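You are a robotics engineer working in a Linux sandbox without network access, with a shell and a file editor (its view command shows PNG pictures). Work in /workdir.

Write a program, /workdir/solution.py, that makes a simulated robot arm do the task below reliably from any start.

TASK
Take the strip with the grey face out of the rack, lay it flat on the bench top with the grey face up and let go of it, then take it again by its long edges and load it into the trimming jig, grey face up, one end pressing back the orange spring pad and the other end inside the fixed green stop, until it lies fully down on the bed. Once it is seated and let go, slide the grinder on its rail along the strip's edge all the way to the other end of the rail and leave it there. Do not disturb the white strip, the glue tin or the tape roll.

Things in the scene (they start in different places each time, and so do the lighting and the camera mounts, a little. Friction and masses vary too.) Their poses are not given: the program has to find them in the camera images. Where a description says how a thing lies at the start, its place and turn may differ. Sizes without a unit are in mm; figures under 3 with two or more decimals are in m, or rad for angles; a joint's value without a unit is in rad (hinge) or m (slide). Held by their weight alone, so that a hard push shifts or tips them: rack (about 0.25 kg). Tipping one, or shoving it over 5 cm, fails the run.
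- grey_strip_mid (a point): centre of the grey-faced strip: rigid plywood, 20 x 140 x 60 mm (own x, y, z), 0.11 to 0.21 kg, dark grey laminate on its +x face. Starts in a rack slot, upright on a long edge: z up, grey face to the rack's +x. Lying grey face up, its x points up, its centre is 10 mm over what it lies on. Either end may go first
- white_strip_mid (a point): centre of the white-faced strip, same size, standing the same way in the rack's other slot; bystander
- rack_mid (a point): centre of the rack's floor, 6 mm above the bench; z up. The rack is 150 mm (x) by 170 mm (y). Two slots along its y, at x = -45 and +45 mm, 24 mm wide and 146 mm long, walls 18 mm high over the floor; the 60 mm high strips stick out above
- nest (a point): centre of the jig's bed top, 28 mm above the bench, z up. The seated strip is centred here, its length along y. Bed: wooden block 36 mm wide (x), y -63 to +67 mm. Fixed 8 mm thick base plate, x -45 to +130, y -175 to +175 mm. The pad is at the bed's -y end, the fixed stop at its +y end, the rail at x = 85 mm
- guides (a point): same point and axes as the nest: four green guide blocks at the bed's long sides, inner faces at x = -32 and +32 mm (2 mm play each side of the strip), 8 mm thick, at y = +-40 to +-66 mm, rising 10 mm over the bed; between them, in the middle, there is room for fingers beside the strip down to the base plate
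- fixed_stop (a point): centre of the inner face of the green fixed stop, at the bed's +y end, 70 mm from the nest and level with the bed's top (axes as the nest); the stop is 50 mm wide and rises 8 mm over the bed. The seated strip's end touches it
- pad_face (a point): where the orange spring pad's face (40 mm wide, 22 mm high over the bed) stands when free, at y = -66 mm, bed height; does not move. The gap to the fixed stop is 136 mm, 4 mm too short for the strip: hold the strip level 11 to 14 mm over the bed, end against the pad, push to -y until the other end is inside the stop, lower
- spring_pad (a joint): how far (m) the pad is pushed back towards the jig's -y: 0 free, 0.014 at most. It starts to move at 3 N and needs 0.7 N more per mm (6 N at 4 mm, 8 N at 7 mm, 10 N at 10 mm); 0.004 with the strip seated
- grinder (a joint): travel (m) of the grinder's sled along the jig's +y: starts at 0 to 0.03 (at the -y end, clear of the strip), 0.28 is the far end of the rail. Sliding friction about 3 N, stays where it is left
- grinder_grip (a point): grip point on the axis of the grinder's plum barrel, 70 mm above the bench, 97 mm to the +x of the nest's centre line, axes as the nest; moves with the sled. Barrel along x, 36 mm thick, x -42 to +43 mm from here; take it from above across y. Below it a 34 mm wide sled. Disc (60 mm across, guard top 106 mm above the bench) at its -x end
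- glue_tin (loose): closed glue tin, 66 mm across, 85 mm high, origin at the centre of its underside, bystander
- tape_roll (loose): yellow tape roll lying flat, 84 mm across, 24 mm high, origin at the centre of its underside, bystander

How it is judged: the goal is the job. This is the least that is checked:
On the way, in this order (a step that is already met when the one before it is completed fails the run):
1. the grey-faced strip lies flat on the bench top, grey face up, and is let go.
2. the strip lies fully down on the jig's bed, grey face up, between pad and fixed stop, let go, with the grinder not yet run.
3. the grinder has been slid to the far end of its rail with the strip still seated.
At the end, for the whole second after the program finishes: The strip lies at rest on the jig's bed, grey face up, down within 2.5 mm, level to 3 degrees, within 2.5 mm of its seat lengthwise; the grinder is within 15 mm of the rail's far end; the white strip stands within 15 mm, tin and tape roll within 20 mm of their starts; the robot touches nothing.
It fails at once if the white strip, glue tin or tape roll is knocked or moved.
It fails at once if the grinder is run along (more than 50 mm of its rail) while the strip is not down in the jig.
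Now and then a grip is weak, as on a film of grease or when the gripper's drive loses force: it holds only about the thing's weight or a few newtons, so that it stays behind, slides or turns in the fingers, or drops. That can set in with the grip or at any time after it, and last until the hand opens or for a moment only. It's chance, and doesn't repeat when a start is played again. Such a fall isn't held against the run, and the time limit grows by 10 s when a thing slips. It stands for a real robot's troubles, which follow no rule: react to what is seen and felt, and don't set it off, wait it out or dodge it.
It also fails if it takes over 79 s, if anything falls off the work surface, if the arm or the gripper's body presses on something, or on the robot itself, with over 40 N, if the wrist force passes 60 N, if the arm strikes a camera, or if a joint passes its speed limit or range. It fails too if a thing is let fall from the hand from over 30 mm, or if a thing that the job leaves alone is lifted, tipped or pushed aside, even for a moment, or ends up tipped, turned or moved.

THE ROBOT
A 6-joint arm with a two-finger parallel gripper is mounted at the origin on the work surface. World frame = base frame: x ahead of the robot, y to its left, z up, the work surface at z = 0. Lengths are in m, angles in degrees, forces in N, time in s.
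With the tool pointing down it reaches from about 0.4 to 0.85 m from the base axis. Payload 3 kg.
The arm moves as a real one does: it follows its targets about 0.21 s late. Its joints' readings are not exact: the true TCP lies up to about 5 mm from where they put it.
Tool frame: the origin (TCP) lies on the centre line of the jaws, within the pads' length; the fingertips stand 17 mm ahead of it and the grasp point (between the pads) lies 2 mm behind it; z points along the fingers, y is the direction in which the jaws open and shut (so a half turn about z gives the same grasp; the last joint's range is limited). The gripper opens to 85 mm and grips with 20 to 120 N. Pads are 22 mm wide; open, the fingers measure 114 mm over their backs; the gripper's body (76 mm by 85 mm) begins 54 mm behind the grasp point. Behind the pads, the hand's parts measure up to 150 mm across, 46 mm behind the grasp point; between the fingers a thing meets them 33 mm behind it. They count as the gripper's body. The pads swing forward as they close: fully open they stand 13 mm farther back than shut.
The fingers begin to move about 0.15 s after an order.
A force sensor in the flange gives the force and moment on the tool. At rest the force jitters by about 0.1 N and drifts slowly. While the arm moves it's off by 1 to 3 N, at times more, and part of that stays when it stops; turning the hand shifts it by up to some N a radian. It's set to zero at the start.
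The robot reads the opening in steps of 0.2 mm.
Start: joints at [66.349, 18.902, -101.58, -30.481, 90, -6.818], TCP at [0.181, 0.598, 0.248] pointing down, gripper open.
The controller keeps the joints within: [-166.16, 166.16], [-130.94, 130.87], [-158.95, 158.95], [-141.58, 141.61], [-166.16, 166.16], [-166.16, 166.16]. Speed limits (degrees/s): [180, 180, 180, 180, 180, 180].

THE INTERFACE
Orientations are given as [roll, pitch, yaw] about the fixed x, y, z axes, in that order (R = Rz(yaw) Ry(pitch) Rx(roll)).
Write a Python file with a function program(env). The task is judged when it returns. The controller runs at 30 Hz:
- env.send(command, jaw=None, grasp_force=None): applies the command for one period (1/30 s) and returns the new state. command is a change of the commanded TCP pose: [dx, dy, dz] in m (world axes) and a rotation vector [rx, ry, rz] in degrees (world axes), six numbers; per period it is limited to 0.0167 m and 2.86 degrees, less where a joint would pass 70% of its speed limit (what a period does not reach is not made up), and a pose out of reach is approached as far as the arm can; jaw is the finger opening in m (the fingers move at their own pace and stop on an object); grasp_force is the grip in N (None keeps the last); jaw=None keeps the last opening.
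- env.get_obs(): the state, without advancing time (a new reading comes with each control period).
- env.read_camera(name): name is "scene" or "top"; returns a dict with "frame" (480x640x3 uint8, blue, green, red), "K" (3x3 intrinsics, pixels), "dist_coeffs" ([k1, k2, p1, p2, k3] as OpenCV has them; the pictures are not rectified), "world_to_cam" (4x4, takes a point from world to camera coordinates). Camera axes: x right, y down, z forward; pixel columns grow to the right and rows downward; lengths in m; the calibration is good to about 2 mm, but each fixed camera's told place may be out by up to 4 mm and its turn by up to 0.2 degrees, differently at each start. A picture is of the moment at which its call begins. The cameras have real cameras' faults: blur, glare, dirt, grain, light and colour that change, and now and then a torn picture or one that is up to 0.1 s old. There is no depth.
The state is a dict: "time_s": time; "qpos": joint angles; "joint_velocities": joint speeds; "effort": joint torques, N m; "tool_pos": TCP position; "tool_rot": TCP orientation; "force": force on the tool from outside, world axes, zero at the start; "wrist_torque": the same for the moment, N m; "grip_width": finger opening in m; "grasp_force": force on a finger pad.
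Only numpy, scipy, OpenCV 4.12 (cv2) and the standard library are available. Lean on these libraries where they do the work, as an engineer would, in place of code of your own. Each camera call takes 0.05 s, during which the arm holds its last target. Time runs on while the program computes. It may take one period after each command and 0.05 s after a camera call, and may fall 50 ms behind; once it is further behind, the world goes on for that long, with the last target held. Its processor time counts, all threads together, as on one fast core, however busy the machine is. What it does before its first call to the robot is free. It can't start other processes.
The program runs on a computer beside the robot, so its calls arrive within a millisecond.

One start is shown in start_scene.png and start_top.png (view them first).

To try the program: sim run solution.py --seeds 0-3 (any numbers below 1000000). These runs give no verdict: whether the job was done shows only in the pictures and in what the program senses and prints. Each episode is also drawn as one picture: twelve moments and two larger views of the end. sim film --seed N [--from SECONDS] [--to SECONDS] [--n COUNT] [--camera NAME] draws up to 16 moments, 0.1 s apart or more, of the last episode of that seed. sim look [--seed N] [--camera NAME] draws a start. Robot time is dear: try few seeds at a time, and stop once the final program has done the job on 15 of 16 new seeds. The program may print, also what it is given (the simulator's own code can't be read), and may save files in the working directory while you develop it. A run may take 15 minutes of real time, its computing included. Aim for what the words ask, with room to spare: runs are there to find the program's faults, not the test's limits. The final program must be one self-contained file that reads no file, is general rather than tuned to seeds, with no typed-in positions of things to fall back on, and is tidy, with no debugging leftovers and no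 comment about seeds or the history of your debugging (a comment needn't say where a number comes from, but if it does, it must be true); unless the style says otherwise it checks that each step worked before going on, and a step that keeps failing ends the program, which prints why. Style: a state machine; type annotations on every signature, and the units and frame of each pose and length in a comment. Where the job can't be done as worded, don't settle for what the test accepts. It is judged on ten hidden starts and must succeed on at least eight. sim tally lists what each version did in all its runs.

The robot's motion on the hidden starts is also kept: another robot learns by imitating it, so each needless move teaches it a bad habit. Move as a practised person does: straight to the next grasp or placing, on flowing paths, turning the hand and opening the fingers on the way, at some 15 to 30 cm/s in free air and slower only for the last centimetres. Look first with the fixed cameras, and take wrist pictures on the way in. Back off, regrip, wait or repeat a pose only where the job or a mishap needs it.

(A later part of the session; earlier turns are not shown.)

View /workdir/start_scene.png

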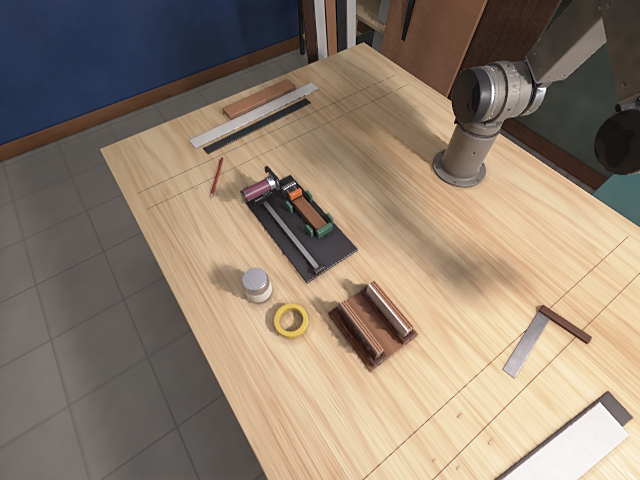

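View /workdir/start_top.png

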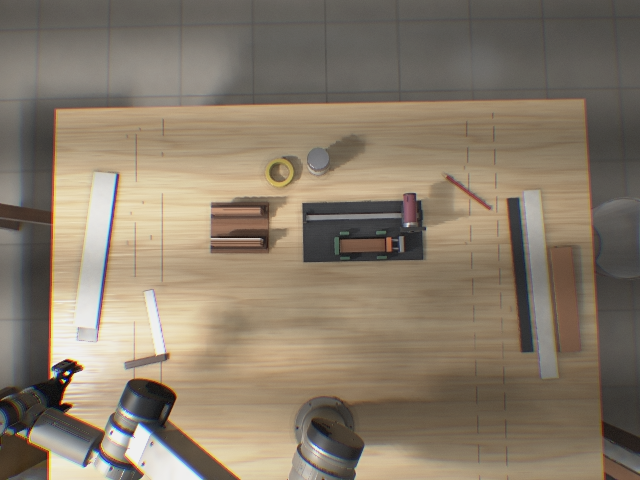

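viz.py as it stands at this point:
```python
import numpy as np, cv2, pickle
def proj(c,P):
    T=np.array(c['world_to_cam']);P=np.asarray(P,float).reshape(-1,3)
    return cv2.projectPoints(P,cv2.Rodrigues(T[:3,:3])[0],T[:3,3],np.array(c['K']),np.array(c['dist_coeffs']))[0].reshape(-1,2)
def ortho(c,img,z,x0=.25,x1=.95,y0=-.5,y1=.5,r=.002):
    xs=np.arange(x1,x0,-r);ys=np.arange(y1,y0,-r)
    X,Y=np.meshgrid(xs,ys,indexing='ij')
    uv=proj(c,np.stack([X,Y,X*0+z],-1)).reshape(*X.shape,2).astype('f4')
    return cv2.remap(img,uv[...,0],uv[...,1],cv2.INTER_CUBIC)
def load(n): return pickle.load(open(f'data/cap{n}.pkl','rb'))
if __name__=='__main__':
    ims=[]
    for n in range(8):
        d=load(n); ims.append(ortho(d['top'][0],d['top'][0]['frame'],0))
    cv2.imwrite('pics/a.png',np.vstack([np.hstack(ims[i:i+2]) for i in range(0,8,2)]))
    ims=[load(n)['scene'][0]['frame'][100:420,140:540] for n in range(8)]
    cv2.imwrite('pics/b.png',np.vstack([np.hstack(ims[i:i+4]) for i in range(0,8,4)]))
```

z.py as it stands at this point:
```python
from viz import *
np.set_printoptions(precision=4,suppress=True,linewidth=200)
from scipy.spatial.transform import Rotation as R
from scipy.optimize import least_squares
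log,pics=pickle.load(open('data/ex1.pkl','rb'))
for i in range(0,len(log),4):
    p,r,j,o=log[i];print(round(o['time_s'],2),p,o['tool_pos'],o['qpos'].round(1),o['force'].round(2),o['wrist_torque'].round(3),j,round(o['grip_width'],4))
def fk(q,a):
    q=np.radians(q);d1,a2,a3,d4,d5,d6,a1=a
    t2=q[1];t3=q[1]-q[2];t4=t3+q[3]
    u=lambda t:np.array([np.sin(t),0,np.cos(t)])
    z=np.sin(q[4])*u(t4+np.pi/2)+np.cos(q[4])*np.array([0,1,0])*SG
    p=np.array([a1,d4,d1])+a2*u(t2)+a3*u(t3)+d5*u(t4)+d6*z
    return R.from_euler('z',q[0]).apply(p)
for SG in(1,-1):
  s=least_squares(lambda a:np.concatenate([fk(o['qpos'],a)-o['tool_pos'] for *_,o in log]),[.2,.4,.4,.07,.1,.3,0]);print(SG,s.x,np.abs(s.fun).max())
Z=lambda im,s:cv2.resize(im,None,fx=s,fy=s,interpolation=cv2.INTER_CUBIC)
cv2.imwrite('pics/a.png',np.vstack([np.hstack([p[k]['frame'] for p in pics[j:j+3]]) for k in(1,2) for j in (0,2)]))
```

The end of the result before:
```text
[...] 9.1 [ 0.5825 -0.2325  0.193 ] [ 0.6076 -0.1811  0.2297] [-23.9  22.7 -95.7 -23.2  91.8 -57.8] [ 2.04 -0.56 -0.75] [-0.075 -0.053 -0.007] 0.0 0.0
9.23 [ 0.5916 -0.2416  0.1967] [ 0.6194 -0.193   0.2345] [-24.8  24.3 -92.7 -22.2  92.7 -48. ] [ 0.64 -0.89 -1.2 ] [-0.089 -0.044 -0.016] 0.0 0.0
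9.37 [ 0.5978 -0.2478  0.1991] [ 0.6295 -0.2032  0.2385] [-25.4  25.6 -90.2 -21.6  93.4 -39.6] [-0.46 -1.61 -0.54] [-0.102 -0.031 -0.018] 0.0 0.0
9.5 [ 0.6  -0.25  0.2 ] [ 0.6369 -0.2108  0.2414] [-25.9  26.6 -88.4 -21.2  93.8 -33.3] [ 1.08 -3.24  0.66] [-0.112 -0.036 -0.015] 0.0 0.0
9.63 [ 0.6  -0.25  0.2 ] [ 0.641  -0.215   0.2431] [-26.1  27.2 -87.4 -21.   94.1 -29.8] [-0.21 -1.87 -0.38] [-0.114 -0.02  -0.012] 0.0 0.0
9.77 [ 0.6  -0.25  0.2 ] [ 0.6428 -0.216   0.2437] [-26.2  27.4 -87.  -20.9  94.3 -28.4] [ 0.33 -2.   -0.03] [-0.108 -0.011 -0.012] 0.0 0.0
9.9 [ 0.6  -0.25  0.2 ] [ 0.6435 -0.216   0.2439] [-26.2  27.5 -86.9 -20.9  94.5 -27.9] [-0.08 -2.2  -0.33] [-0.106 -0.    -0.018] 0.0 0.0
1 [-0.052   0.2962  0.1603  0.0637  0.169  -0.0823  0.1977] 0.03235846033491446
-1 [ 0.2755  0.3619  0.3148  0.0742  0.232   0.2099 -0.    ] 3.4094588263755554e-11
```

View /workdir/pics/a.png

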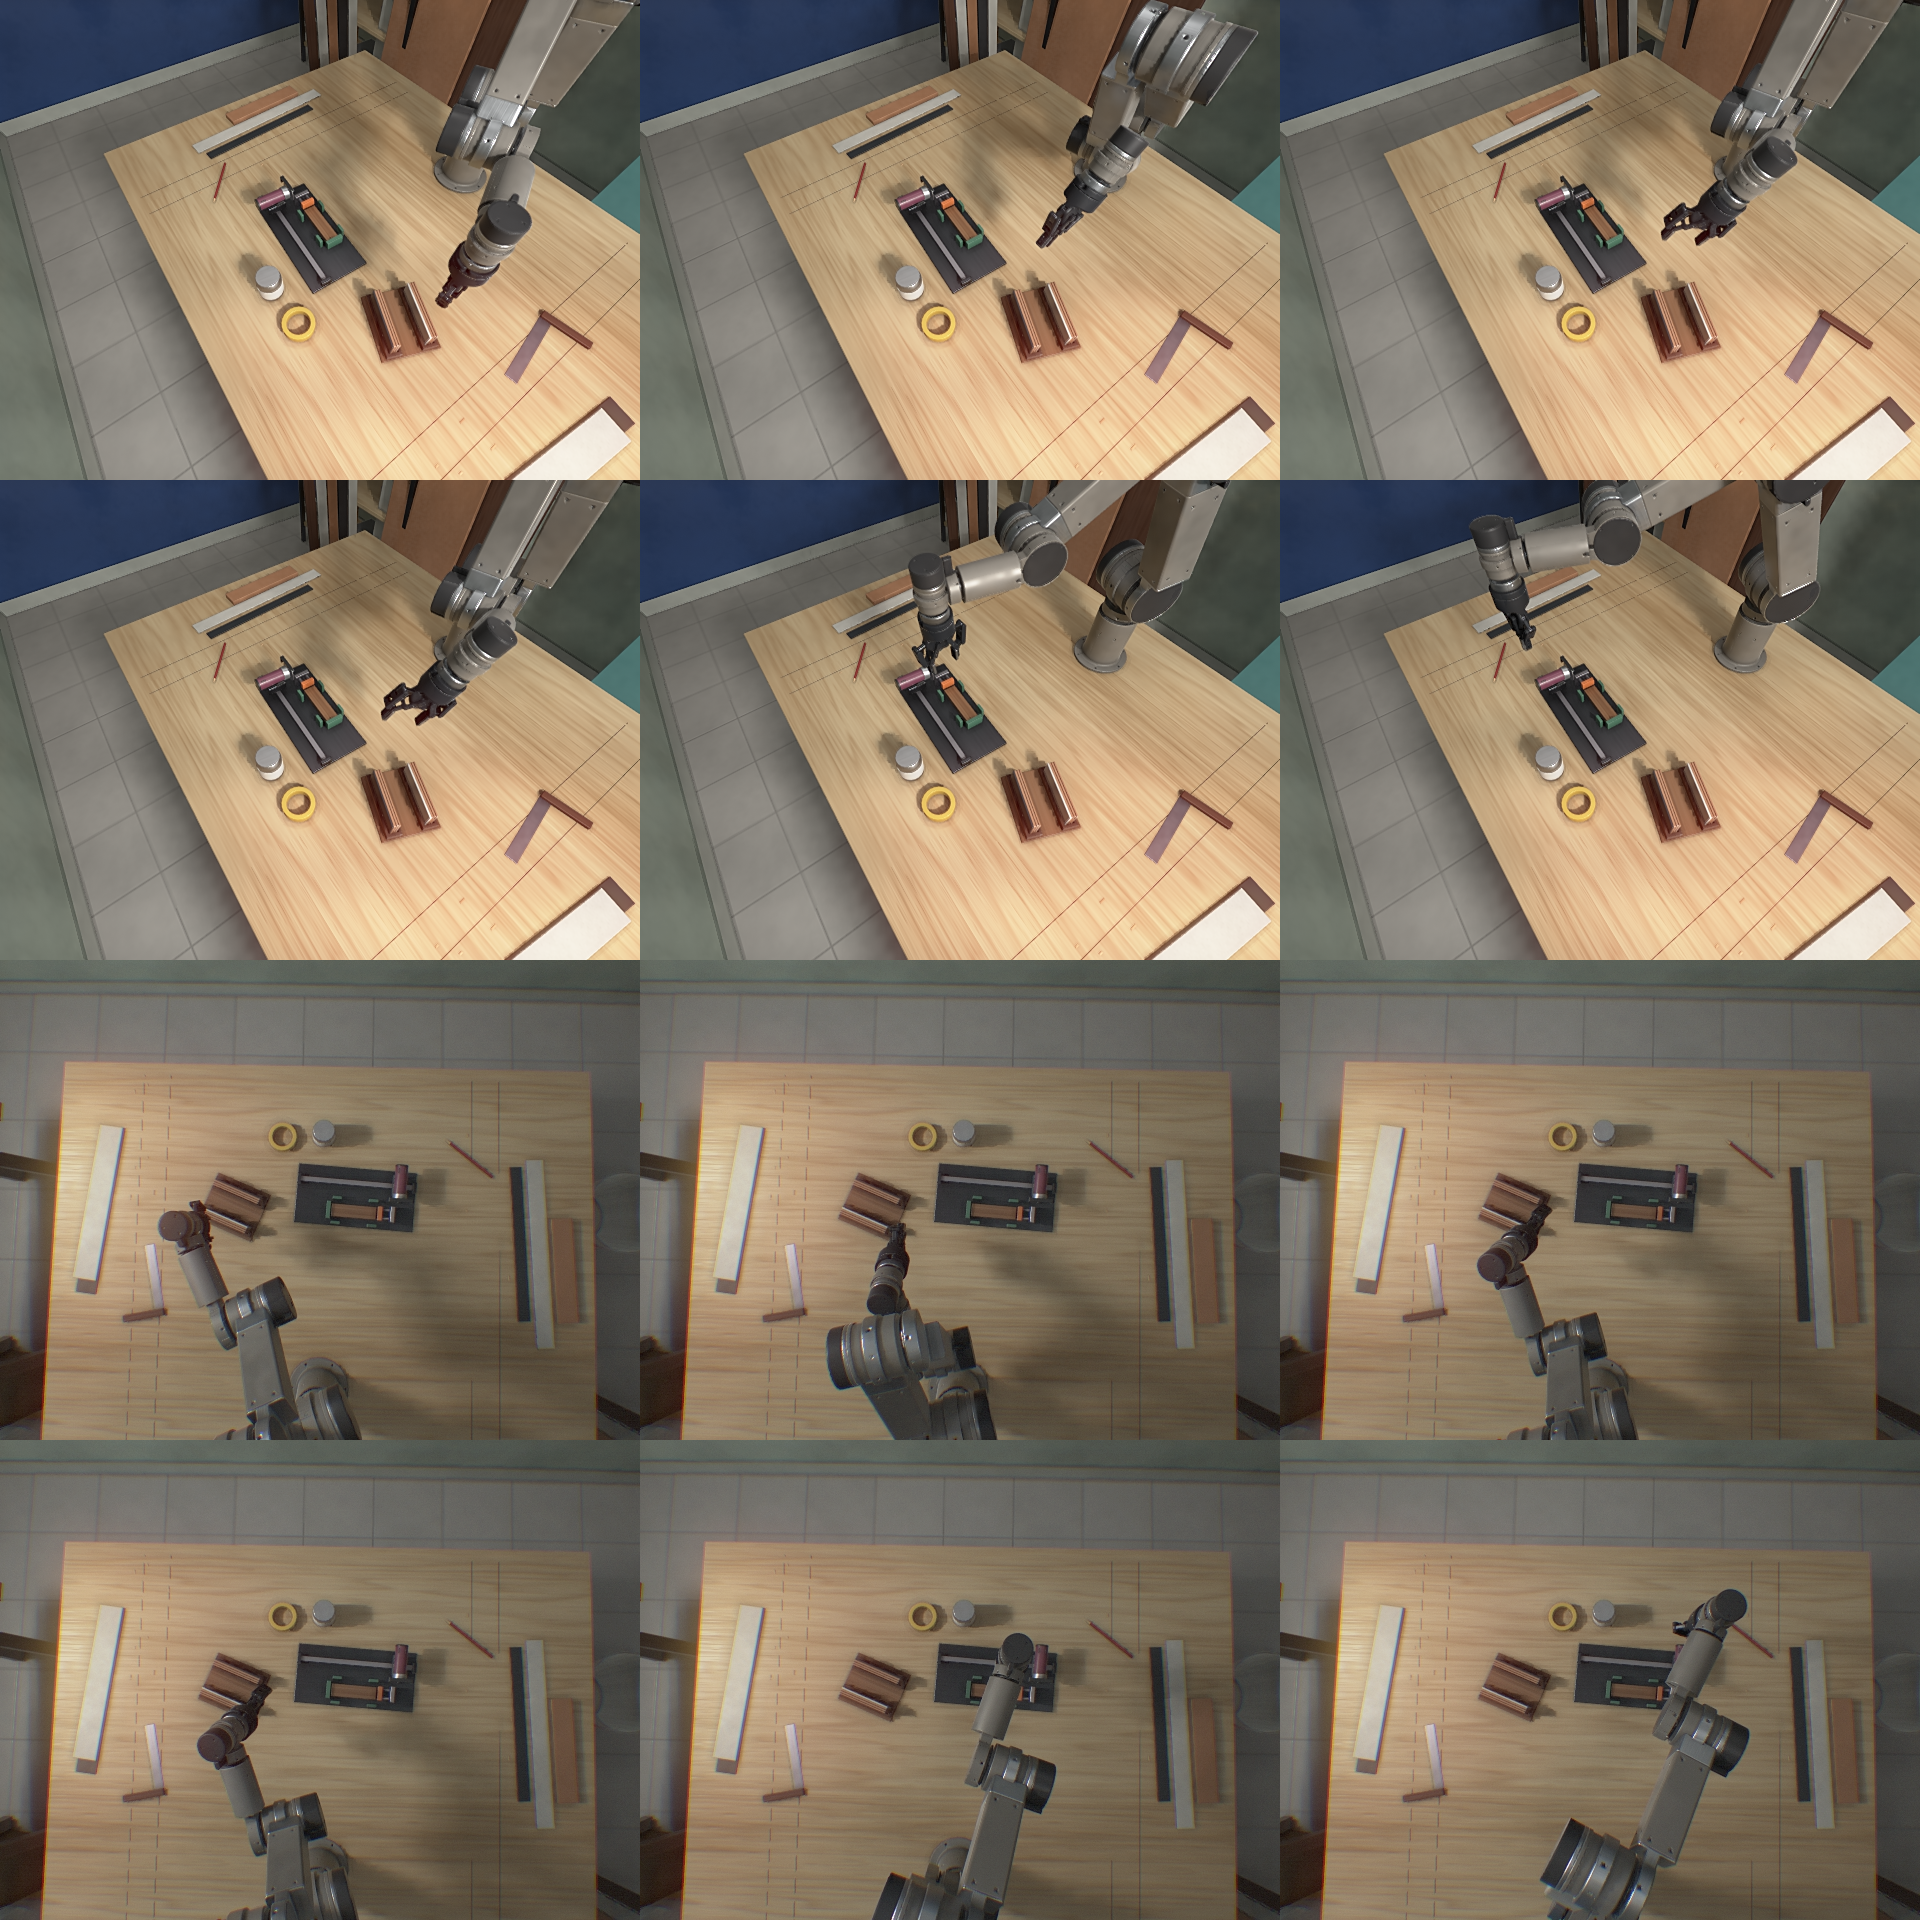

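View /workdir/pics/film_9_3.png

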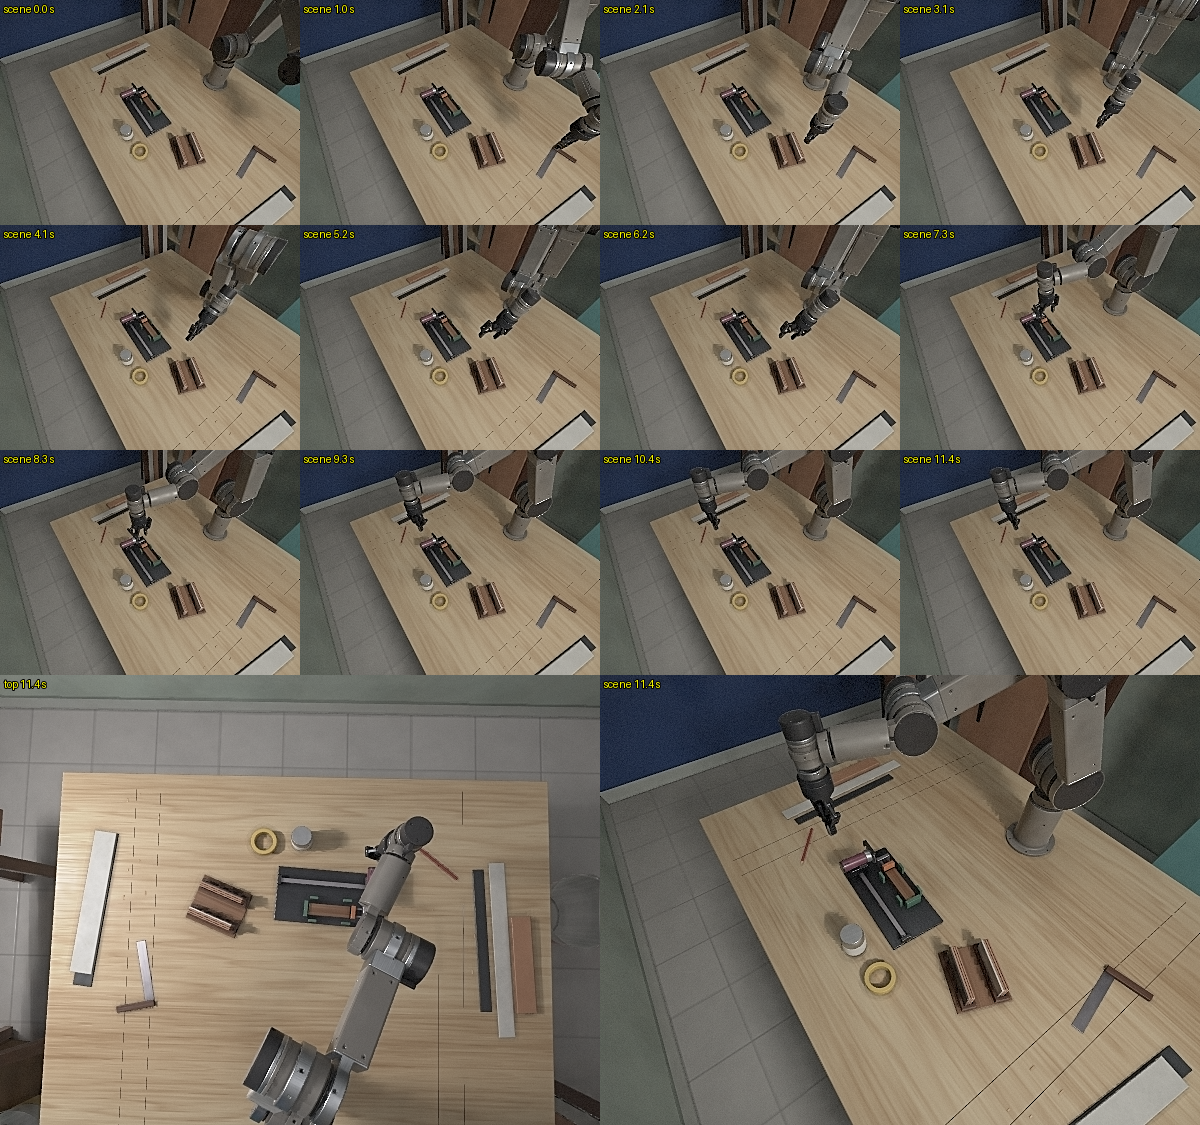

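```bash
cd /workdir; cat > z.py <<'E'
import numpy as np,pickle
from scipy.spatial.transform import Rotation as R
np.set_printoptions(precision=3,suppress=True,linewidth=200)
d1,a2,a3,d4,d5,d6=.2755,.3619,.3148,.0742,.232,.2099
def ik(p,M):
    w=p-d6*M[:,2];q1=np.arctan2(w[1],w[0])-np.arcsin(d4/np.hypot(*w[:2]))
    B=R.from_euler('z',-q1).as_matrix();w=B@w;M=B@M;z=M[:,2]
    q5=np.arccos(-z[1]);t4=np.arctan2(z[0],z[2])%(2*np.pi)-np.pi/2
    u=np.array([np.sin(t4),0,np.cos(t4)]);e=w-d5*u-[0,d4,d1]
    c=(e@e-a2*a2-a3*a3)/(2*a2*a3);b=np.arccos(c)
    t2=np.arctan2(e[0],e[2])-np.arctan2(a3*np.sin(b),a2+a3*np.cos(b))
    return np.degrees([q1,t2,-b,t4-t2-b,q5,np.arctan2(np.cross(u,M[:,0])@z,u@M[:,0])])
log,pics=pickle.load(open('data/ex1.pkl','rb'))
print(max(np.abs(ik(o['tool_pos'],R.from_euler('xyz',o['tool_rot'],degrees=True).as_matrix())-o['qpos']).max() for *_,o in log))
for tilt in(0,30,38):
 for r in(.36,.4,.45,.5,.55,.6):
  print(tilt,r,*[ik(np.array([r,0,.02]),(R.from_euler('ZY',[yaw,-tilt],degrees=True)*R.from_euler('xyz',[180,0,90],degrees=True)).as_matrix())[1:4].round() for yaw in(-90,-70,-50,-30,0,30,60)])
E
python3 z.py
```

```text
0.012897450636202734
0 0.36 [  52. -160. -122.] [  52. -160. -122.] [  52. -160. -122.] [  52. -160. -122.] [  52. -160. -122.] [  52. -160. -122.] [  52. -160. -122.]
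0 0.4 [  45. -152. -108.] [  45. -152. -108.] [  45. -152. -108.] [  45. -152. -108.] [  45. -152. -108.] [  45. -152. -108.] [  45. -152. -108.]
0 0.45 [  42. -143.  -96.] [  42. -143.  -96.] [  42. -143.  -96.] [  42. -143.  -96.] [  42. -143.  -96.] [  42. -143.  -96.] [  42. -143.  -96.]
0 0.5 [  42. -134.  -86.] [  42. -134.  -86.] [  42. -134.  -86.] [  42. -134.  -86.] [  42. -134.  -86.] [  42. -134.  -86.] [  42. -134.  -86.]
0 0.55 [  43. -125.  -78.] [  43. -125.  -78.] [  43. -125.  -78.] [  43. -125.  -78.] [  43. -125.  -78.] [  43. -125.  -78.] [  43. -125.  -78.]
0 0.6 [  46. -115.  -71.] [  46. -115.  -71.] [  46. -115.  -71.] [  46. -115.  -71.] [  46. -115.  -71.] [  46. -115.  -71.] [  46. -115.  -71.]
30 0.36 [  55. -156. -118.] [  77. -156. -152.] [  93. -152. -175.] [ 102. -148. -188.] [ 107. -148. -194.] [ 103. -156. -187.] [  76. -163. -150.]
30 0.4 [  50. -149. -106.] [  68. -150. -137.] [  82. -148. -160.] [  91. -145. -174.] [  96. -146. -181.] [  90. -152. -171.] [  65. -157. -133.]
30 0.45 [  47. -140.  -95.] [  61. -143. -123.] [  73. -142. -145.] [  81. -140. -159.] [  85. -141. -165.] [  78. -145. -154.] [  57. -148. -119.]
30 0.5 [  47. -131.  -86.] [  57. -135. -111.] [  68. -135. -132.] [  74. -134. -146.] [  77. -135. -152.] [  71. -138. -140.] [  54. -139. -109.]
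30 0.55 [  48. -122.  -78.] [  56. -126. -102.] [  65. -127. -121.] [  70. -126. -134.] [  73. -127. -140.] [  67. -130. -129.] [  54. -130. -100.]
30 0.6 [  50. -112.  -71.] [  57. -117.  -93.] [  64. -118. -112.] [  68. -118. -124.] [  70. -119. -129.] [  65. -121. -119.] [  54. -121.  -93.]
38 0.36 [  53. -154. -111.] [  81. -154. -154.] [  98. -147. -179.] [ 107. -141. -193.] [ 113. -141. -200.] [ 110. -151. -192.] [  79. -164. -149.]
38 0.4 [  49. -148. -101.] [  72. -148. -140.] [  89. -143. -167.] [  98. -139. -181.] [ 103. -139. -189.] [  98. -148. -178.] [  68. -157. -134.]
38 0.45 [  48. -139.  -91.] [  65. -141. -127.] [  80. -138. -153.] [  89. -135. -168.] [  93. -135. -175.] [  87. -142. -163.] [  61. -148. -122.]
38 0.5 [  48. -130.  -83.] [  62. -133. -116.] [  75. -131. -141.] [  82. -129. -156.] [  86. -129. -163.] [  79. -135. -151.] [  58. -139. -112.]
38 0.55 [  49. -121.  -75.] [  60. -125. -106.] [  71. -124. -130.] [  78. -122. -145.] [  81. -123. -151.] [  75. -127. -140.] [  57. -130. -104.]
38 0.6 [  51. -111.  -68.] [  61. -115.  -98.] [  70. -115. -121.] [  76. -114. -135.] [  78. -115. -141.] [  73. -119. -130.] [  58. -121.  -97.]
```

```bash
cd /workdir; cat > p1.py <<'E'
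"""Load the grey-faced strip into the trimming jig and run the grinder along it.

Conventions: lengths are in m, angles in rad, forces in N and times in s unless a comment says
otherwise. A Pose is a 4x4 matrix that takes points from a thing's own frame (as the task
describes it) to the world frame, which is the robot's base frame with the bench top at z = 0.
"""
from __future__ import annotations

import itertools
from dataclasses import dataclass
from enum import Enum, auto
from typing import Any, Callable, Sequence

import cv2
import numpy as np
from scipy.interpolate import BSpline
from scipy.spatial.transform import Rotation

Array = np.ndarray
Pose = np.ndarray
MM = 1e-3
DEG = np.pi / 180


class Abort(Exception):
    """The job cannot go on; the message says why."""


# ---------------------------------------------------------------------------------- geometry

def pose(x: Any = 0.0, y: Any = 0.0, z: Any = 0.0,
         roll: Any = 0.0, pitch: Any = 0.0, yaw: Any = 0.0) -> Pose:
    """Shift (m) and turn (rad, Rz Ry Rx) in the parent frame; arrays give a stack of poses."""
    values = np.stack(np.broadcast_arrays(x, y, z, roll, pitch, yaw), -1).astype(float)
    flat = values.reshape(-1, 6)
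    result = np.tile(np.eye(4), (len(flat), 1, 1))
    result[:, :3, :3] = Rotation.from_euler("xyz", flat[:, 3:]).as_matrix()
    result[:, :3, 3] = flat[:, :3]
    return result.reshape(*values.shape[:-1], 4, 4)


def apply(frame: Pose, points: Array) -> Array:
    """Points (n x 3, m) of `frame`, or of each of a stack of frames, in the parent frame."""
    return points @ np.swapaxes(frame[..., :3, :3], -1, -2) + frame[..., None, :3, 3]


def inverse(frame: Pose) -> Pose:
    return np.linalg.inv(frame)


def grid(*axes: Any) -> list[Array]:
    """All combinations of the values on the axes, as one flat array per axis."""
    return [values.ravel() for values in np.meshgrid(*axes, indexing="ij")]


def box(x: tuple[float, float], y: tuple[float, float], z: tuple[float, float]) -> Array:
    """A box as its lowest and highest corner (2 x 3, m), from its extents in mm."""
    return np.array([x, y, z], float).T * MM


# ---------------------------------------------------------------------------------- vision

class View:
    """One picture, undistorted, with its camera."""

    def __init__(self, shots: Sequence[dict]) -> None:
        """`shots` are one or three readings of a camera; their median drops torn pictures."""
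        frames = [shot["frame"] for shot in shots]
        frame = frames[0]
        if len(frames) == 3:
            low, high = cv2.min(frames[0], frames[1]), cv2.max(frames[0], frames[1])
            frame = cv2.max(low, cv2.min(high, frames[2]))
        intrinsics = np.asarray(shots[0]["K"])
        world_to_cam = np.asarray(shots[0]["world_to_cam"])
        self.image = cv2.undistort(frame, intrinsics, np.asarray(shots[0]["dist_coeffs"]))
        self.image = self.image.astype(np.float32)
        self.matrix = intrinsics @ world_to_cam[:3]  # world (m) to homogeneous pixels
        self.eye = inverse(world_to_cam)[:3, 3]  # m, world
        # Colours are scaled so that the bench reads about 1 in every channel.
        self.image /= np.median(self.plan(0.0)[::4, ::4], axis=(0, 1))

    def project(self, points: Array) -> Array:
        """Pixels of world points (... x 3, m)."""
        pixels = points @ self.matrix[:, :3].T + self.matrix[:, 3]
        return pixels[..., :2] / pixels[..., 2:]

    def sample(self, pixels: Array) -> Array:
        """Colours at pixel positions (... x 2)."""
        rows = pixels.reshape(len(pixels), -1, 2).astype(np.float32)
        colours = cv2.remap(self.image, rows, None, cv2.INTER_LINEAR, borderMode=cv2.BORDER_REPLICATE)
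        return colours.reshape(*pixels.shape[:-1], 3)

    def plan(self, height: float) -> Array:
        """The work area redrawn from above for things at `height` (m); rows are x, columns y."""
        cell_to_world = np.array([[0, CELL, AREA[0, 0]], [CELL, 0, AREA[0, 1]], [0, 0, height], [0, 0, 1]])
        rows, columns = np.round((AREA[1] - AREA[0]) / CELL).astype(int)
        return cv2.warpPerspective(self.image, self.matrix @ cell_to_world, (columns, rows),
                                   flags=cv2.INTER_LINEAR | cv2.WARP_INVERSE_MAP,
                                   borderMode=cv2.BORDER_REPLICATE)


AREA = np.array([[0.24, -0.56], [0.92, 0.62]])  # m, world x and y: the part of the bench searched
CELL = 4 * MM  # side of a pixel of View.plan
E
cat > p2.py <<'E'


RED = np.array([0.0, 0.0, 1.0])  # weights on blue, green and red that make a part stand out
GREEN = np.array([0.0, 1.0, 0.0])
LIGHT = np.full(3, 1 / 3)
Part = tuple[Array, Array]  # a box in the thing's frame, and weights under which it is the brighter

JIG_BASE = box((-45, 130), (-175, 175), (0, 8))  # jig frame: nest axes, origin on the bench
JIG_PARTS: list[Part] = [
    (JIG_BASE, -0.5 * LIGHT),
    (box((-18, 18), (-63, 67), (8, 28)), 2 * (RED - GREEN) + RED),
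    (box((-25, 25), (70, 82), (8, 36)), 4 * (GREEN - RED) + GREEN),
    *[(box(x, y, (8, 38)), 4 * (GREEN - RED) + GREEN)
      for x in ((-40, -32), (32, 40)) for y in ((-66, -40), (40, 66))],
]


class Outline:
    """Sample points on the outlines of a thing's parts as one camera sees them."""

    def __init__(self, view: View, parts: Sequence[Part], guess: Pose) -> None:
        self.view = view
        eye = apply(inverse(guess), view.eye[None])[0]
        points, normals, weights = [], [], []
        for bounds, colour in parts:
            centre = view.project(apply(guess, bounds.mean(0)[None]))[0]
            facing = np.array([eye < bounds[0], eye > bounds[1]])
            for axis, i, j in itertools.product(range(3), (0, 1), (0, 1)):
                a, b = (axis + 1) % 3, (axis + 2) % 3
                count = int((bounds[1, axis] - bounds[0, axis]) / (5 * MM))
                if facing[i, a] == facing[j, b] or count < 2:
                    continue
                edge = np.linspace(*bounds, 2 * count + 1)[1::2]
                edge[:, a], edge[:, b] = bounds[i, a], bounds[j, b]
                first, last = view.project(apply(guess, edge[[0, -1]]))
                normal = (last - first)[::-1] * (1, -1)
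                normal *= np.sign(normal @ (centre - first)) / np.linalg.norm(normal)
                points.append(edge)
                normals.append(np.tile(normal, (count, 1)))
                weights.append(np.tile(colour, (count, 1)))
        self.points = np.concatenate(points)  # m, thing's frame
        self.normals = np.concatenate(normals)  # pixels, pointing inward
        self.weights = np.concatenate(weights)

    def contrast(self, poses: Pose, reach: float) -> Array:
        """Mean step in colour across the outline, `reach` pixels to each side, for each pose."""
        pixels = self.view.project(apply(poses, self.points))
        step = self.view.sample(pixels + reach * self.normals) - self.view.sample(pixels - reach * self.normals)
        return np.tanh(2 * np.einsum("pnc,nc->pn", step, self.weights)).mean(1)


def climb(score: Callable[[Pose], Array], guess: Pose, steps: Array, rounds: int) -> tuple[Pose, float]:
    """Pattern search for the best pose. `steps` (m, rad; own frame) of zero hold that axis."""
    moves = np.stack(grid(*[(0, -step, step) if step else (0,) for step in steps]))
    if moves.shape[1] > 27:
        moves = moves[:, np.count_nonzero(moves, axis=0) <= 2]
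    best = 0.0
    for _ in range(rounds):
        shifts = pose(*moves)
        for _ in range(6):
            scores = score(guess @ shifts)
            index = int(np.argmax(scores))
            guess, best = guess @ shifts[index], float(scores[index])
            if index == 0:
                break
        moves = moves / 2
    return guess, best


FLAT_STEPS = np.array([2 * MM, 2 * MM, 0, 0, 0, 1 * DEG])  # for things that stand on the bench


def fit_outline(view: View, parts: Sequence[Part], guess: Pose,
                steps: Array = FLAT_STEPS) -> tuple[Pose, float]:
    """The pose near `guess` at which the parts' outlines match the picture, and their contrast."""
    outline = Outline(view, parts, guess)
    guess, _ = climb(lambda poses: outline.contrast(poses, 2.5), guess, 2 * steps, 2)
    return climb(lambda poses: outline.contrast(poses, 0.8), guess, steps / 2, 4)


def find_dark_rectangle(plan: Array, size: Array, allowed: Array) -> Pose:
    """Rough world pose of the rectangle of `size` (m, x and y) that is darkest against its rim."""
    shade = cv2.resize(np.log(plan @ LIGHT + 0.05).astype(np.float32), None, fx=0.5, fy=0.5,
                       interpolation=cv2.INTER_AREA)
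    ...
E
cat > z.py <<'E'
exec(open('p1.py').read()+open('p2.py').read())
from viz import load
import pickle
ims=[]
for n in range(8):
    d=load(n);v=View(d['top'][:3]);p=v.plan(.008)
    w=v.plan(.085)
    ims.append(np.hstack([np.clip(p*150,0,255),np.clip(np.dstack([np.log(w[...,0]/w[...,2])*150+128]*3),0,255)]))
cv2.imwrite('pics/a.png',np.vstack([np.hstack(ims[i:i+2]) for i in range(0,8,2)]).astype('u1'))
E
python3 z.py
```

View /workdir/pics/a.png

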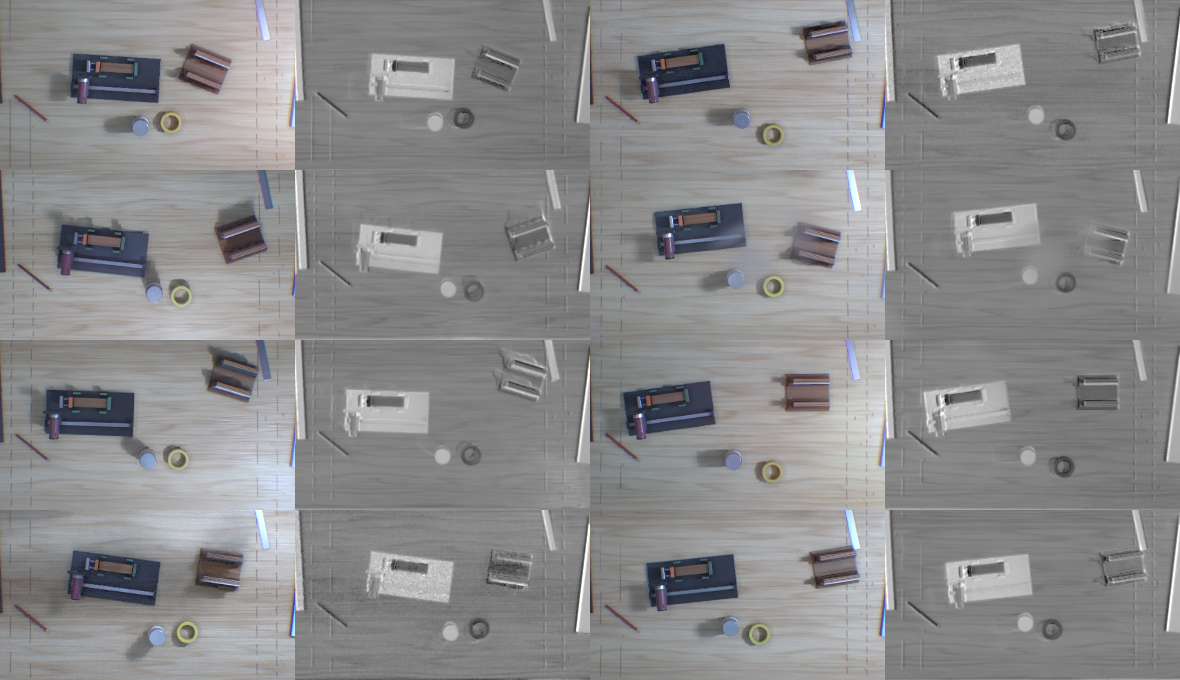

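```bash
cd /workdir; python3 - <<'E'
s=open('p2.py').read()
s=s[:s.index('def find_dark_rectangle')]
s+='''def find_shape(feature: Array, distance: Callable[[Array], Array], radius: float,
               yaws: Sequence[float]) -> tuple[Pose, float]:
    """Rough world pose of the shape in which a plan's `feature` is highest against its rim.

    `distance` gives the signed distance (m) of points (m, own frame) from the shape, which lies
    within `radius` (m) of its origin. Also returns the feature's step between rim and shape.
    """
    feature = cv2.resize(feature.astype(np.float32), None, fx=0.5, fy=0.5, interpolation=cv2.INTER_AREA)
    cell, rim = 2 * CELL, 20 * MM
    half = int((radius + rim) / cell) + 1
    offsets = np.arange(-half, half + 1) * cell
    points = np.stack(grid(offsets, offsets, 0), -1)
    best = (np.eye(4), -np.inf)
    for yaw in yaws:
        away = distance(apply(pose(yaw=-yaw), points)).reshape(len(offsets), -1)
        inside = np.clip(0.5 - away / cell, 0, 1)
        around = np.clip(0.5 - (away - rim) / cell, 0, 1) - inside
        response = cv2.filter2D(feature, -1, inside / inside.sum() - around / around.sum())
        _, step, _, (column, row) = cv2.minMaxLoc(response)
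        if step > best[1]:
            best = (pose(*(AREA[0] + cell * np.array([row, column]) + CELL / 2), yaw=yaw), step)
    return best


def box_distance(bounds: Array, points: Array) -> Array:
    """Signed distance (m), seen from above, of points from a box; both in the same frame."""
    out = np.maximum(bounds[0, :2] - points[..., :2], points[..., :2] - bounds[1, :2])
    return np.hypot(*np.moveaxis(np.maximum(out, 0), -1, 0)) + np.minimum(out.max(-1), 0)


def plan_points() -> Array:
    """World points (rows x columns x 3, m) on the bench under the pixels of View.plan."""
    rows, columns = np.round((AREA[1] - AREA[0]) / CELL).astype(int)
    points = np.stack(grid(np.arange(rows) * CELL + AREA[0, 0], np.arange(columns) * CELL + AREA[0, 1], 0), -1)
    return points.reshape(rows, columns, 3)
'''
open('p2.py','w').write(s)
E
cat > z.py <<'E'
exec(open('p1.py').read()+open('p2.py').read())
from viz import load
import pickle,time
np.set_printoptions(precision=1,suppress=True,linewidth=200)
RACK=box((-75,75),(-85,85),(0,6))
RP=[(RACK,-GREEN+0.5*(RED-GREEN))]+[(box((x-10,x+7),(-70,70),(65.9,66)),RED) for x in(-45,45)]
def pr(P): return np.r_[P[:3,3]*1000,np.degrees(np.arctan2(P[1,0],P[0,0]))]
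def patch(v,P,x,y,z,r=.0005):
    X,Y=np.meshgrid(np.arange(*x,r),np.arange(*y,r),indexing='ij')
    return v.sample(v.project(apply(P,np.stack([X,Y,X*0+z],-1))))
J=[[],[]];K=[[],[]];G=[]
for n in range(8):
    d=load(n);t=time.process_time();vs=[View(d[c][:3]) for c in('top','scene')]
    p=np.log(np.mean([v.plan(.007) for v in vs],0)+.05)
    j,s=find_shape(-p[...,2],lambda q:box_distance(JIG_BASE,q),.22,np.arange(-90,90,4)*DEG)
    js=[fit_outline(v,JIG_PARTS,j) for v in vs]
    f=2*p[...,2]-3*p[...,1];f[box_distance(JIG_BASE,apply(inverse(j),plan_points()))<.02]=0
    r,s2=find_shape(f,lambda q:box_distance(RACK,q),.12,np.arange(-90,90,5)*DEG)
    if abs(pr(r)[3])>45: print('turn');r=r@pose(yaw=-np.sign(pr(r)[3])*90*DEG)
    rs=[fit_outline(v,RP,r) for v in vs]
    print(n,round(time.process_time()-t,2),'jig %.2f'%s,pr(js[0][0]),pr(js[1][0])-pr(js[0][0]),'%.2f %.2f'%(js[0][1],js[1][1]),'rack %.2f'%s2,pr(rs[0][0]),pr(rs[1][0])-pr(rs[0][0]),'%.2f %.2f'%(rs[0][1],rs[1][1]))
    for k in(0,1):
        J[k].append(patch(vs[k],js[k][0],(-.06,.16),(-.19,.19),.036));K[k].append(patch(vs[k],rs[k][0],(-.09,.09),(-.1,.1),.066,.001))
    G.append(patch(vs[0],js[0][0],(.02,.16),(-.19,-.07),.07,.001))
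u=lambda a:np.clip(a*200,0,255).astype('u1')
cv2.imwrite('pics/a.png',u(np.vstack([np.hstack([np.mean(j,0) for j in J])]+[np.pad(np.hstack(k)[:,:1520],((0,0),(0,0),(0,0))) for k in K]+[np.pad(np.hstack(G),((0,0),(0,1520-np.hstack(G).shape[1]),(0,0)))])))
E
python3 z.py
```

View /workdir/pics/a.png

```text
0 0.82 jig 0.65 [508.8 -94.8   0.   -3.7] [0.4 4.2 0.  0. ] 0.56 0.50 rack 0.80 [515.6 258.6   0.  -22.1] [-1.7  3.3  0.  -0.3] 0.47 0.29
1 0.74 jig 0.64 [ 483.1 -192.5    0.     7.9] [-5.6  5.8  0.   0.1] 0.55 0.40 rack 0.72 [410.2 387.6   0.   10.9] [-1.   3.2  0.  -0.2] 0.45 0.31
2 0.83 jig 0.57 [ 520.9 -145.2    0.    -6.2] [ 4.5 -4.6  0.  -0.1] 0.50 0.51 rack 0.66 [547.5 411.9   0.   19.2] [ 7.1 -5.3  0.  -0.1] 0.09 0.17
3 1.09 jig 0.58 [ 433.2 -123.8    0.     6.1] [-9.2 -2.   0.  -0.1] 0.52 0.42 rack 0.64 [538.2 340.6   0.  -14.3] [-3.7 -3.6  0.  -0.1] 0.35 0.32
4 1.12 jig 0.81 [ 488.3 -200.6    0.    -2.1] [ 2.6 -1.3  0.   0.4] 0.55 0.61 rack 0.46 [392.7 370.8   0.  -16.7] [ 0.2 -1.   0.   0.1] 0.35 0.33
5 0.75 jig 0.67 [ 470.  -249.6    0.     7.8] [2.1 1.4 0.  0.2] 0.51 0.52 rack 0.74 [449.4 309.5   0.    0.7] [3.4 2.2 0.  0.3] 0.45 0.35
6 0.74 jig 0.61 [ 468.2 -100.     0.    -7.7] [ 4.3  2.9  0.  -0.1] 0.49 0.41 rack 0.59 [475.9 315.2   0.   -8.8] [9.3 3.2 0.  0.2] 0.36 0.25
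7 1.07 jig 0.73 [ 477.9 -156.1    0.     5.9] [-2.3  3.1  0.  -0.1] 0.55 0.44 rack 0.65 [467.1 417.9   0.    9.1] [ 4.8  3.8  0.  -0.4] 0.43 0.35
```

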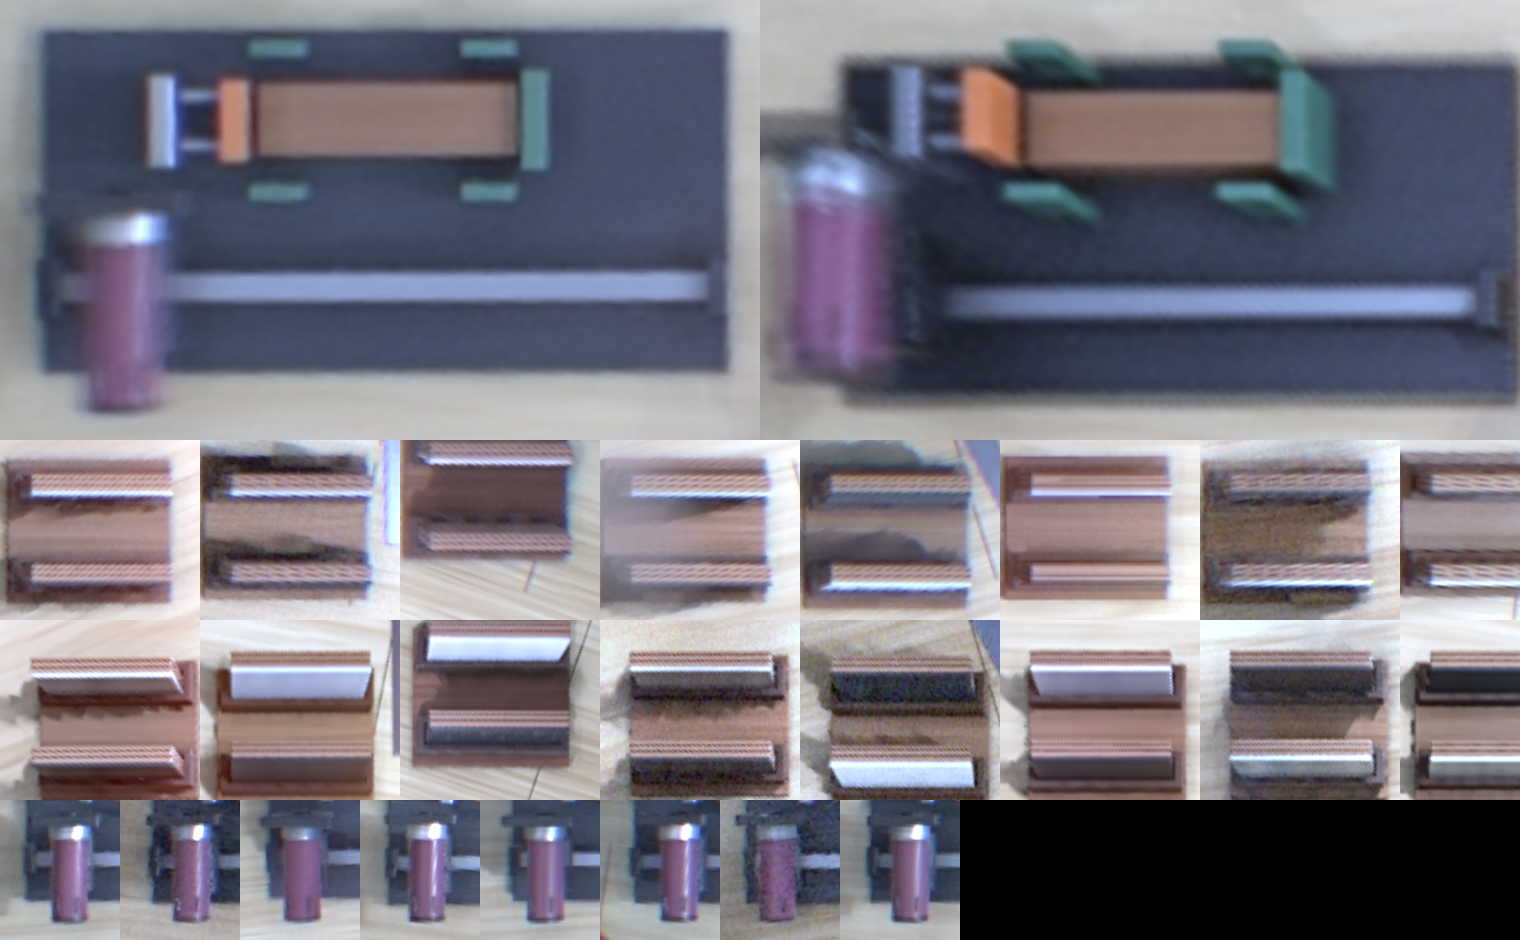

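```bash
cd /workdir; python3 - <<'E'
s=open('p2.py').read()
s=s.replace("guess: Pose) -> None:\n        self.view = view","guess: Pose, spacing: float = 5 * MM) -> None:\n        self.view = view").replace("/ (5 * MM))","/ spacing)")
open('p2.py','w').write(s)
s=open('p1.py').read()
s=s.replace("from scipy.interpolate import BSpline\n","")
open('p1.py','w').write(s)
E
cat > p3.py <<'E'


RACK_FLOOR = box((-75, 75), (-85, 85), (0, 6))  # rack frame: origin on the bench
SLOTS = (-45 * MM, 45 * MM)  # rack x
STRIP = box((-10, 10), (-70, 70), (-30, 30))  # strip frame
RACK_PARTS: list[Part] = [(RACK_FLOOR, 0.5 * RED - 1.5 * GREEN),
                          *[(box((x - 10, x + 8), (-70, 70), (65.9, 66)), RED) for x in (-45, 45)]]
BARREL: list[Part] = [(box((-25, 43), (-17, 17), (0, 0.1)), 3 * (RED - GREEN))]


def mean_pose(poses: Sequence[Pose]) -> Pose:
    result = np.mean(poses, 0)
    result[:3, :3] = Rotation.from_matrix(result[:3, :3]).as_matrix()
    return result


def search(views: Sequence[View], parts: Sequence[Part], guess: Pose, shifts: Pose) -> tuple[Pose, float]:
    """The best of the poses `guess @ shifts` in all the views together, and its contrast."""
    poses = guess @ shifts
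    scores = np.mean([Outline(view, parts, guess, 17 * MM).contrast(poses, 2.5) for view in views], 0)
    return poses[np.argmax(scores)], float(scores.max())


def patch(view: View, frame: Pose, bounds: Array) -> Array:
    """Colours (n x 3) at points spread over a box (m) of `frame`."""
    axes = [np.linspace(low, high, 1 + int(np.sqrt((high - low) / MM))) for low, high in bounds.T]
    return view.sample(view.project(apply(frame, np.stack(grid(*axes), -1)))[None])[0]


def find_jig(views: Sequence[View], shade: Array) -> list[Pose]:
    """The jig's world pose as each camera has it. `shade` is the log of the bench's plan."""
    rough, _ = find_shape(-shade @ RED, lambda p: box_distance(JIG_BASE, p - JIG_BASE.mean(0) * -1),
                          0.2, np.arange(0, 180, 6) * DEG)
    shifts = pose(*grid([-6 * MM, 0, 6 * MM], [-6 * MM, 0, 6 * MM], 0, 0, 0, [-2 * DEG, 0, 2 * DEG]))
    guess, _ = max((search(views, JIG_PARTS, rough @ pose(x=-JIG_BASE[:, 0].mean(), yaw=0) if not turn else
                           rough @ pose(yaw=turn) @ pose(x=-JIG_BASE[:, 0].mean()), shifts)
                    for turn in (0, np.pi)), key=lambda found: found[1])
    fits = [fit_outline(view, JIG_PARTS, guess) for view in views]
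    return fits


def find_rack(views: Sequence[View], shade: Array):
    rough, _ = find_shape(shade @ (RED - 2 * GREEN), lambda p: box_distance(RACK_FLOOR, p),
                          0.12, np.arange(0, 90, 6) * DEG)
    near = np.arange(-24, 25, 6) * MM
    shifts = pose(*grid(near, near, 0, 0, 0, np.arange(-8, 9, 4) * DEG))
    guess, _ = max((search(views, RACK_PARTS, rough @ pose(yaw=turn), shifts) for turn in (0, np.pi / 2)),
                   key=lambda found: found[1])
    return rough, guess
E
cat > z.py <<'E'
exec(open('p1.py').read()+open('p2.py').read()+open('p3.py').read())
from viz import load
import pickle,time
cv2.setNumThreads(1)
np.set_printoptions(precision=2,suppress=True,linewidth=200)
def pr(P): return np.r_[P[:3,3]*1000,np.degrees(np.arctan2(P[1,0],P[0,0]))]
def pic(v,P,x,y,z,r=.0005):
    X,Y=np.meshgrid(np.arange(*x,r),np.arange(*y,r),indexing='ij')
    return v.sample(v.project(apply(P,np.stack([X,Y,X*0+z],-1))))
K=[[],[]]
for n in range(8):
    d=load(n);t=time.process_time();vs=[View(d[c][:3]) for c in('top','scene')];t1=time.process_time()
    p=np.log(np.mean([v.plan(.007) for v in vs],0)+.05)
    js=find_jig(vs,p);j=js[0][0];t2=time.process_time()
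    p[box_distance(JIG_BASE,apply(inverse(j),plan_points()))<.02]=0
    r0,r=find_rack(vs,p)
    if r[0,0]<0:r=r@pose(yaw=np.pi)
    rs=[fit_outline(v,RACK_PARTS,r) for v in vs];t3=time.process_time()
    print(n,np.diff([t,t1,t2,t3]),pr(j),pr(r0),pr(rs[0][0]),pr(rs[1][0])-pr(rs[0][0]),'%.2f %.2f'%(rs[0][1],rs[1][1]))
    g,s=search(vs[:1],BARREL,j@pose(x=.097,z=.07),pose(y=np.arange(-160,160)*MM))
    print('   grinder',pr(inverse(j)@g),s, [pr(inverse(js[k][0])@fit_outline(vs[k],BARREL,js[k][0]@inverse(j)@g,np.array([0,2e-3,0,0,0,0]))[0])[1] for k in (0,1)])
    print('   white',[[np.median(patch(v,q[0],box((x+s*8-1,x+s*8+1),(-55,55),(66,66)))[:,0]).round(2).item() for x in(-45,45) for s in(-1,1)] for v,q in zip(vs,rs)])
    for k in(0,1): K[k].append(pic(vs[k],rs[k][0],(-.09,.09),(-.1,.1),.066,.001))
cv2.imwrite('pics/a.png',np.clip(np.vstack([np.hstack(k) for k in K])*200,0,255).astype('u1'))
E
OMP_NUM_THREADS=1 python3 z.py
```

View /workdir/pics/a.png

```text
0 [0.03 0.38 0.21] [508.91 -94.78   0.    -3.75] [514. 242.   0.  72.] [515.3  258.61   0.   -22.06] [-1.15  3.13  0.   -0.31] 0.50 0.30
   grinder [  97. -118.   70.    0.] 0.6795507987875431 [np.float64(-120.25000000000003), np.float64(-119.37500000000004)]
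   white [[0.7599999904632568, 1.3799999952316284, 0.7699999809265137, 0.5899999737739563], [0.9200000166893005, 1.5099999904632568, 0.7799999713897705, 0.6399999856948853]]
1 [0.03 0.38 0.21] [ 483.14 -192.4     0.      7.88] [410. 386.   0.  12.] [410.01 387.54   0.    10.94] [-0.94  3.23  0.   -0.06] 0.48 0.30
   grinder [  97. -116.   70.   -0.] 0.594458483106711 [np.float64(-118.87499999999996), np.float64(-113.75000000000001)]
   white [[0.6399999856948853, 1.340000033378601, 0.7200000286102295, 0.5400000214576721], [0.6299999952316284, 1.2400000095367432, 0.7400000095367432, 0.4000000059604645]]
2 [0.03 0.38 0.21] [ 520.88 -145.3     0.     -6.13] [554. 410.   0.  18.] [564.79 417.8    0.    17.94] [11.16 -4.14  0.    0.81] 0.19 0.11
   grinder [  97. -127.   70.   -0.] 0.7007720694546394 [np.float64(-127.62500000000004), np.float64(-131.74999999999986)]
   white [[0.3799999952316284, 0.3100000023841858, 0.9800000190734863, 0.9900000095367432], [0.28999999165534973, 0.3400000035762787, 0.8299999833106995, 0.949999988079071]]
3 [0.02 0.34 0.16] [ 433.1  -123.58    0.      6.06] [546. 338.   0.   0.] [538.48 340.7    0.   -14.31] [-9.31 -2.74  0.   -0.69] 0.38 0.24
   grinder [  97. -120.   70.   -0.] 0.6423270442679816 [np.float64(-123.12499999999999), np.float64(-120.12500000000001)]
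   white [[0.7699999809265137, 1.309999942779541, 0.8600000143051147, 0.6899999976158142], [0.8199999928474426, 1.409999966621399, 0.75, 0.6299999952316284]]
4 [0.02 0.27 0.17] [ 488.37 -200.53    0.     -2.12] [378. 346.   0.  72.] [392.48 370.64   0.   -16.88] [ 0.54 -0.98  0.    0.31] 0.35 0.34
   grinder [  97. -121.   70.   -0.] 0.6162256456596872 [np.float64(-124.5), np.float64(-130.875)]
   white [[0.550000011920929, 0.6600000262260437, 0.6000000238418579, 1.2599999904632568], [0.6200000047683716, 0.5199999809265137, 0.6200000047683716, 1.6399999856948853]]
5 [0.02 0.37 0.2 ] [ 469.87 -249.56    0.      7.75] [450. 306.   0.   0.] [448.98 309.54   0.     0.5 ] [3.55 2.32 0.   0.81] 0.47 0.32
   grinder [  97. -108.   70.    0.] 0.5962044872613238 [np.float64(-110.5000000000001), np.float64(-104.62500000000013)]
   white [[0.6800000071525574, 1.350000023841858, 0.7799999713897705, 0.5799999833106995], [0.7400000095367432, 0.8999999761581421, 0.7900000214576721, 0.33000001311302185]]
6 [0.02 0.39 0.22] [468.24 -99.97   0.    -7.69] [482. 314.   0.   0.] [475.58 315.34   0.    -8.63] [9.76 3.17 0.   0.31] 0.40 0.22
   grinder [  97. -133.   70.    0.] 0.6617876479587234 [np.float64(-133.49999999999997), np.float64(-139.00000000000006)]
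   white [[0.7200000286102295, 0.5600000023841858, 0.8299999833106995, 1.4900000095367432], [0.7200000286102295, 0.2800000011920929, 0.8399999737739563, 0.7400000095367432]]
7 [0.03 0.38 0.2 ] [ 477.89 -156.02    0.      5.94] [466. 418.   0.   6.] [467.1  417.91   0.     9.06] [ 4.56  3.7   0.   -0.31] 0.46 0.30
   grinder [  97. -118.   70.   -0.] 0.611229986648824 [np.float64(-120.1250000000001), np.float64(-116.12499999999996)]
   white [[0.7900000214576721, 0.6600000262260437, 0.8299999833106995, 1.4700000286102295], [0.8100000023841858, 0.2800000011920929, 0.7799999713897705, 0.8299999833106995]]
```

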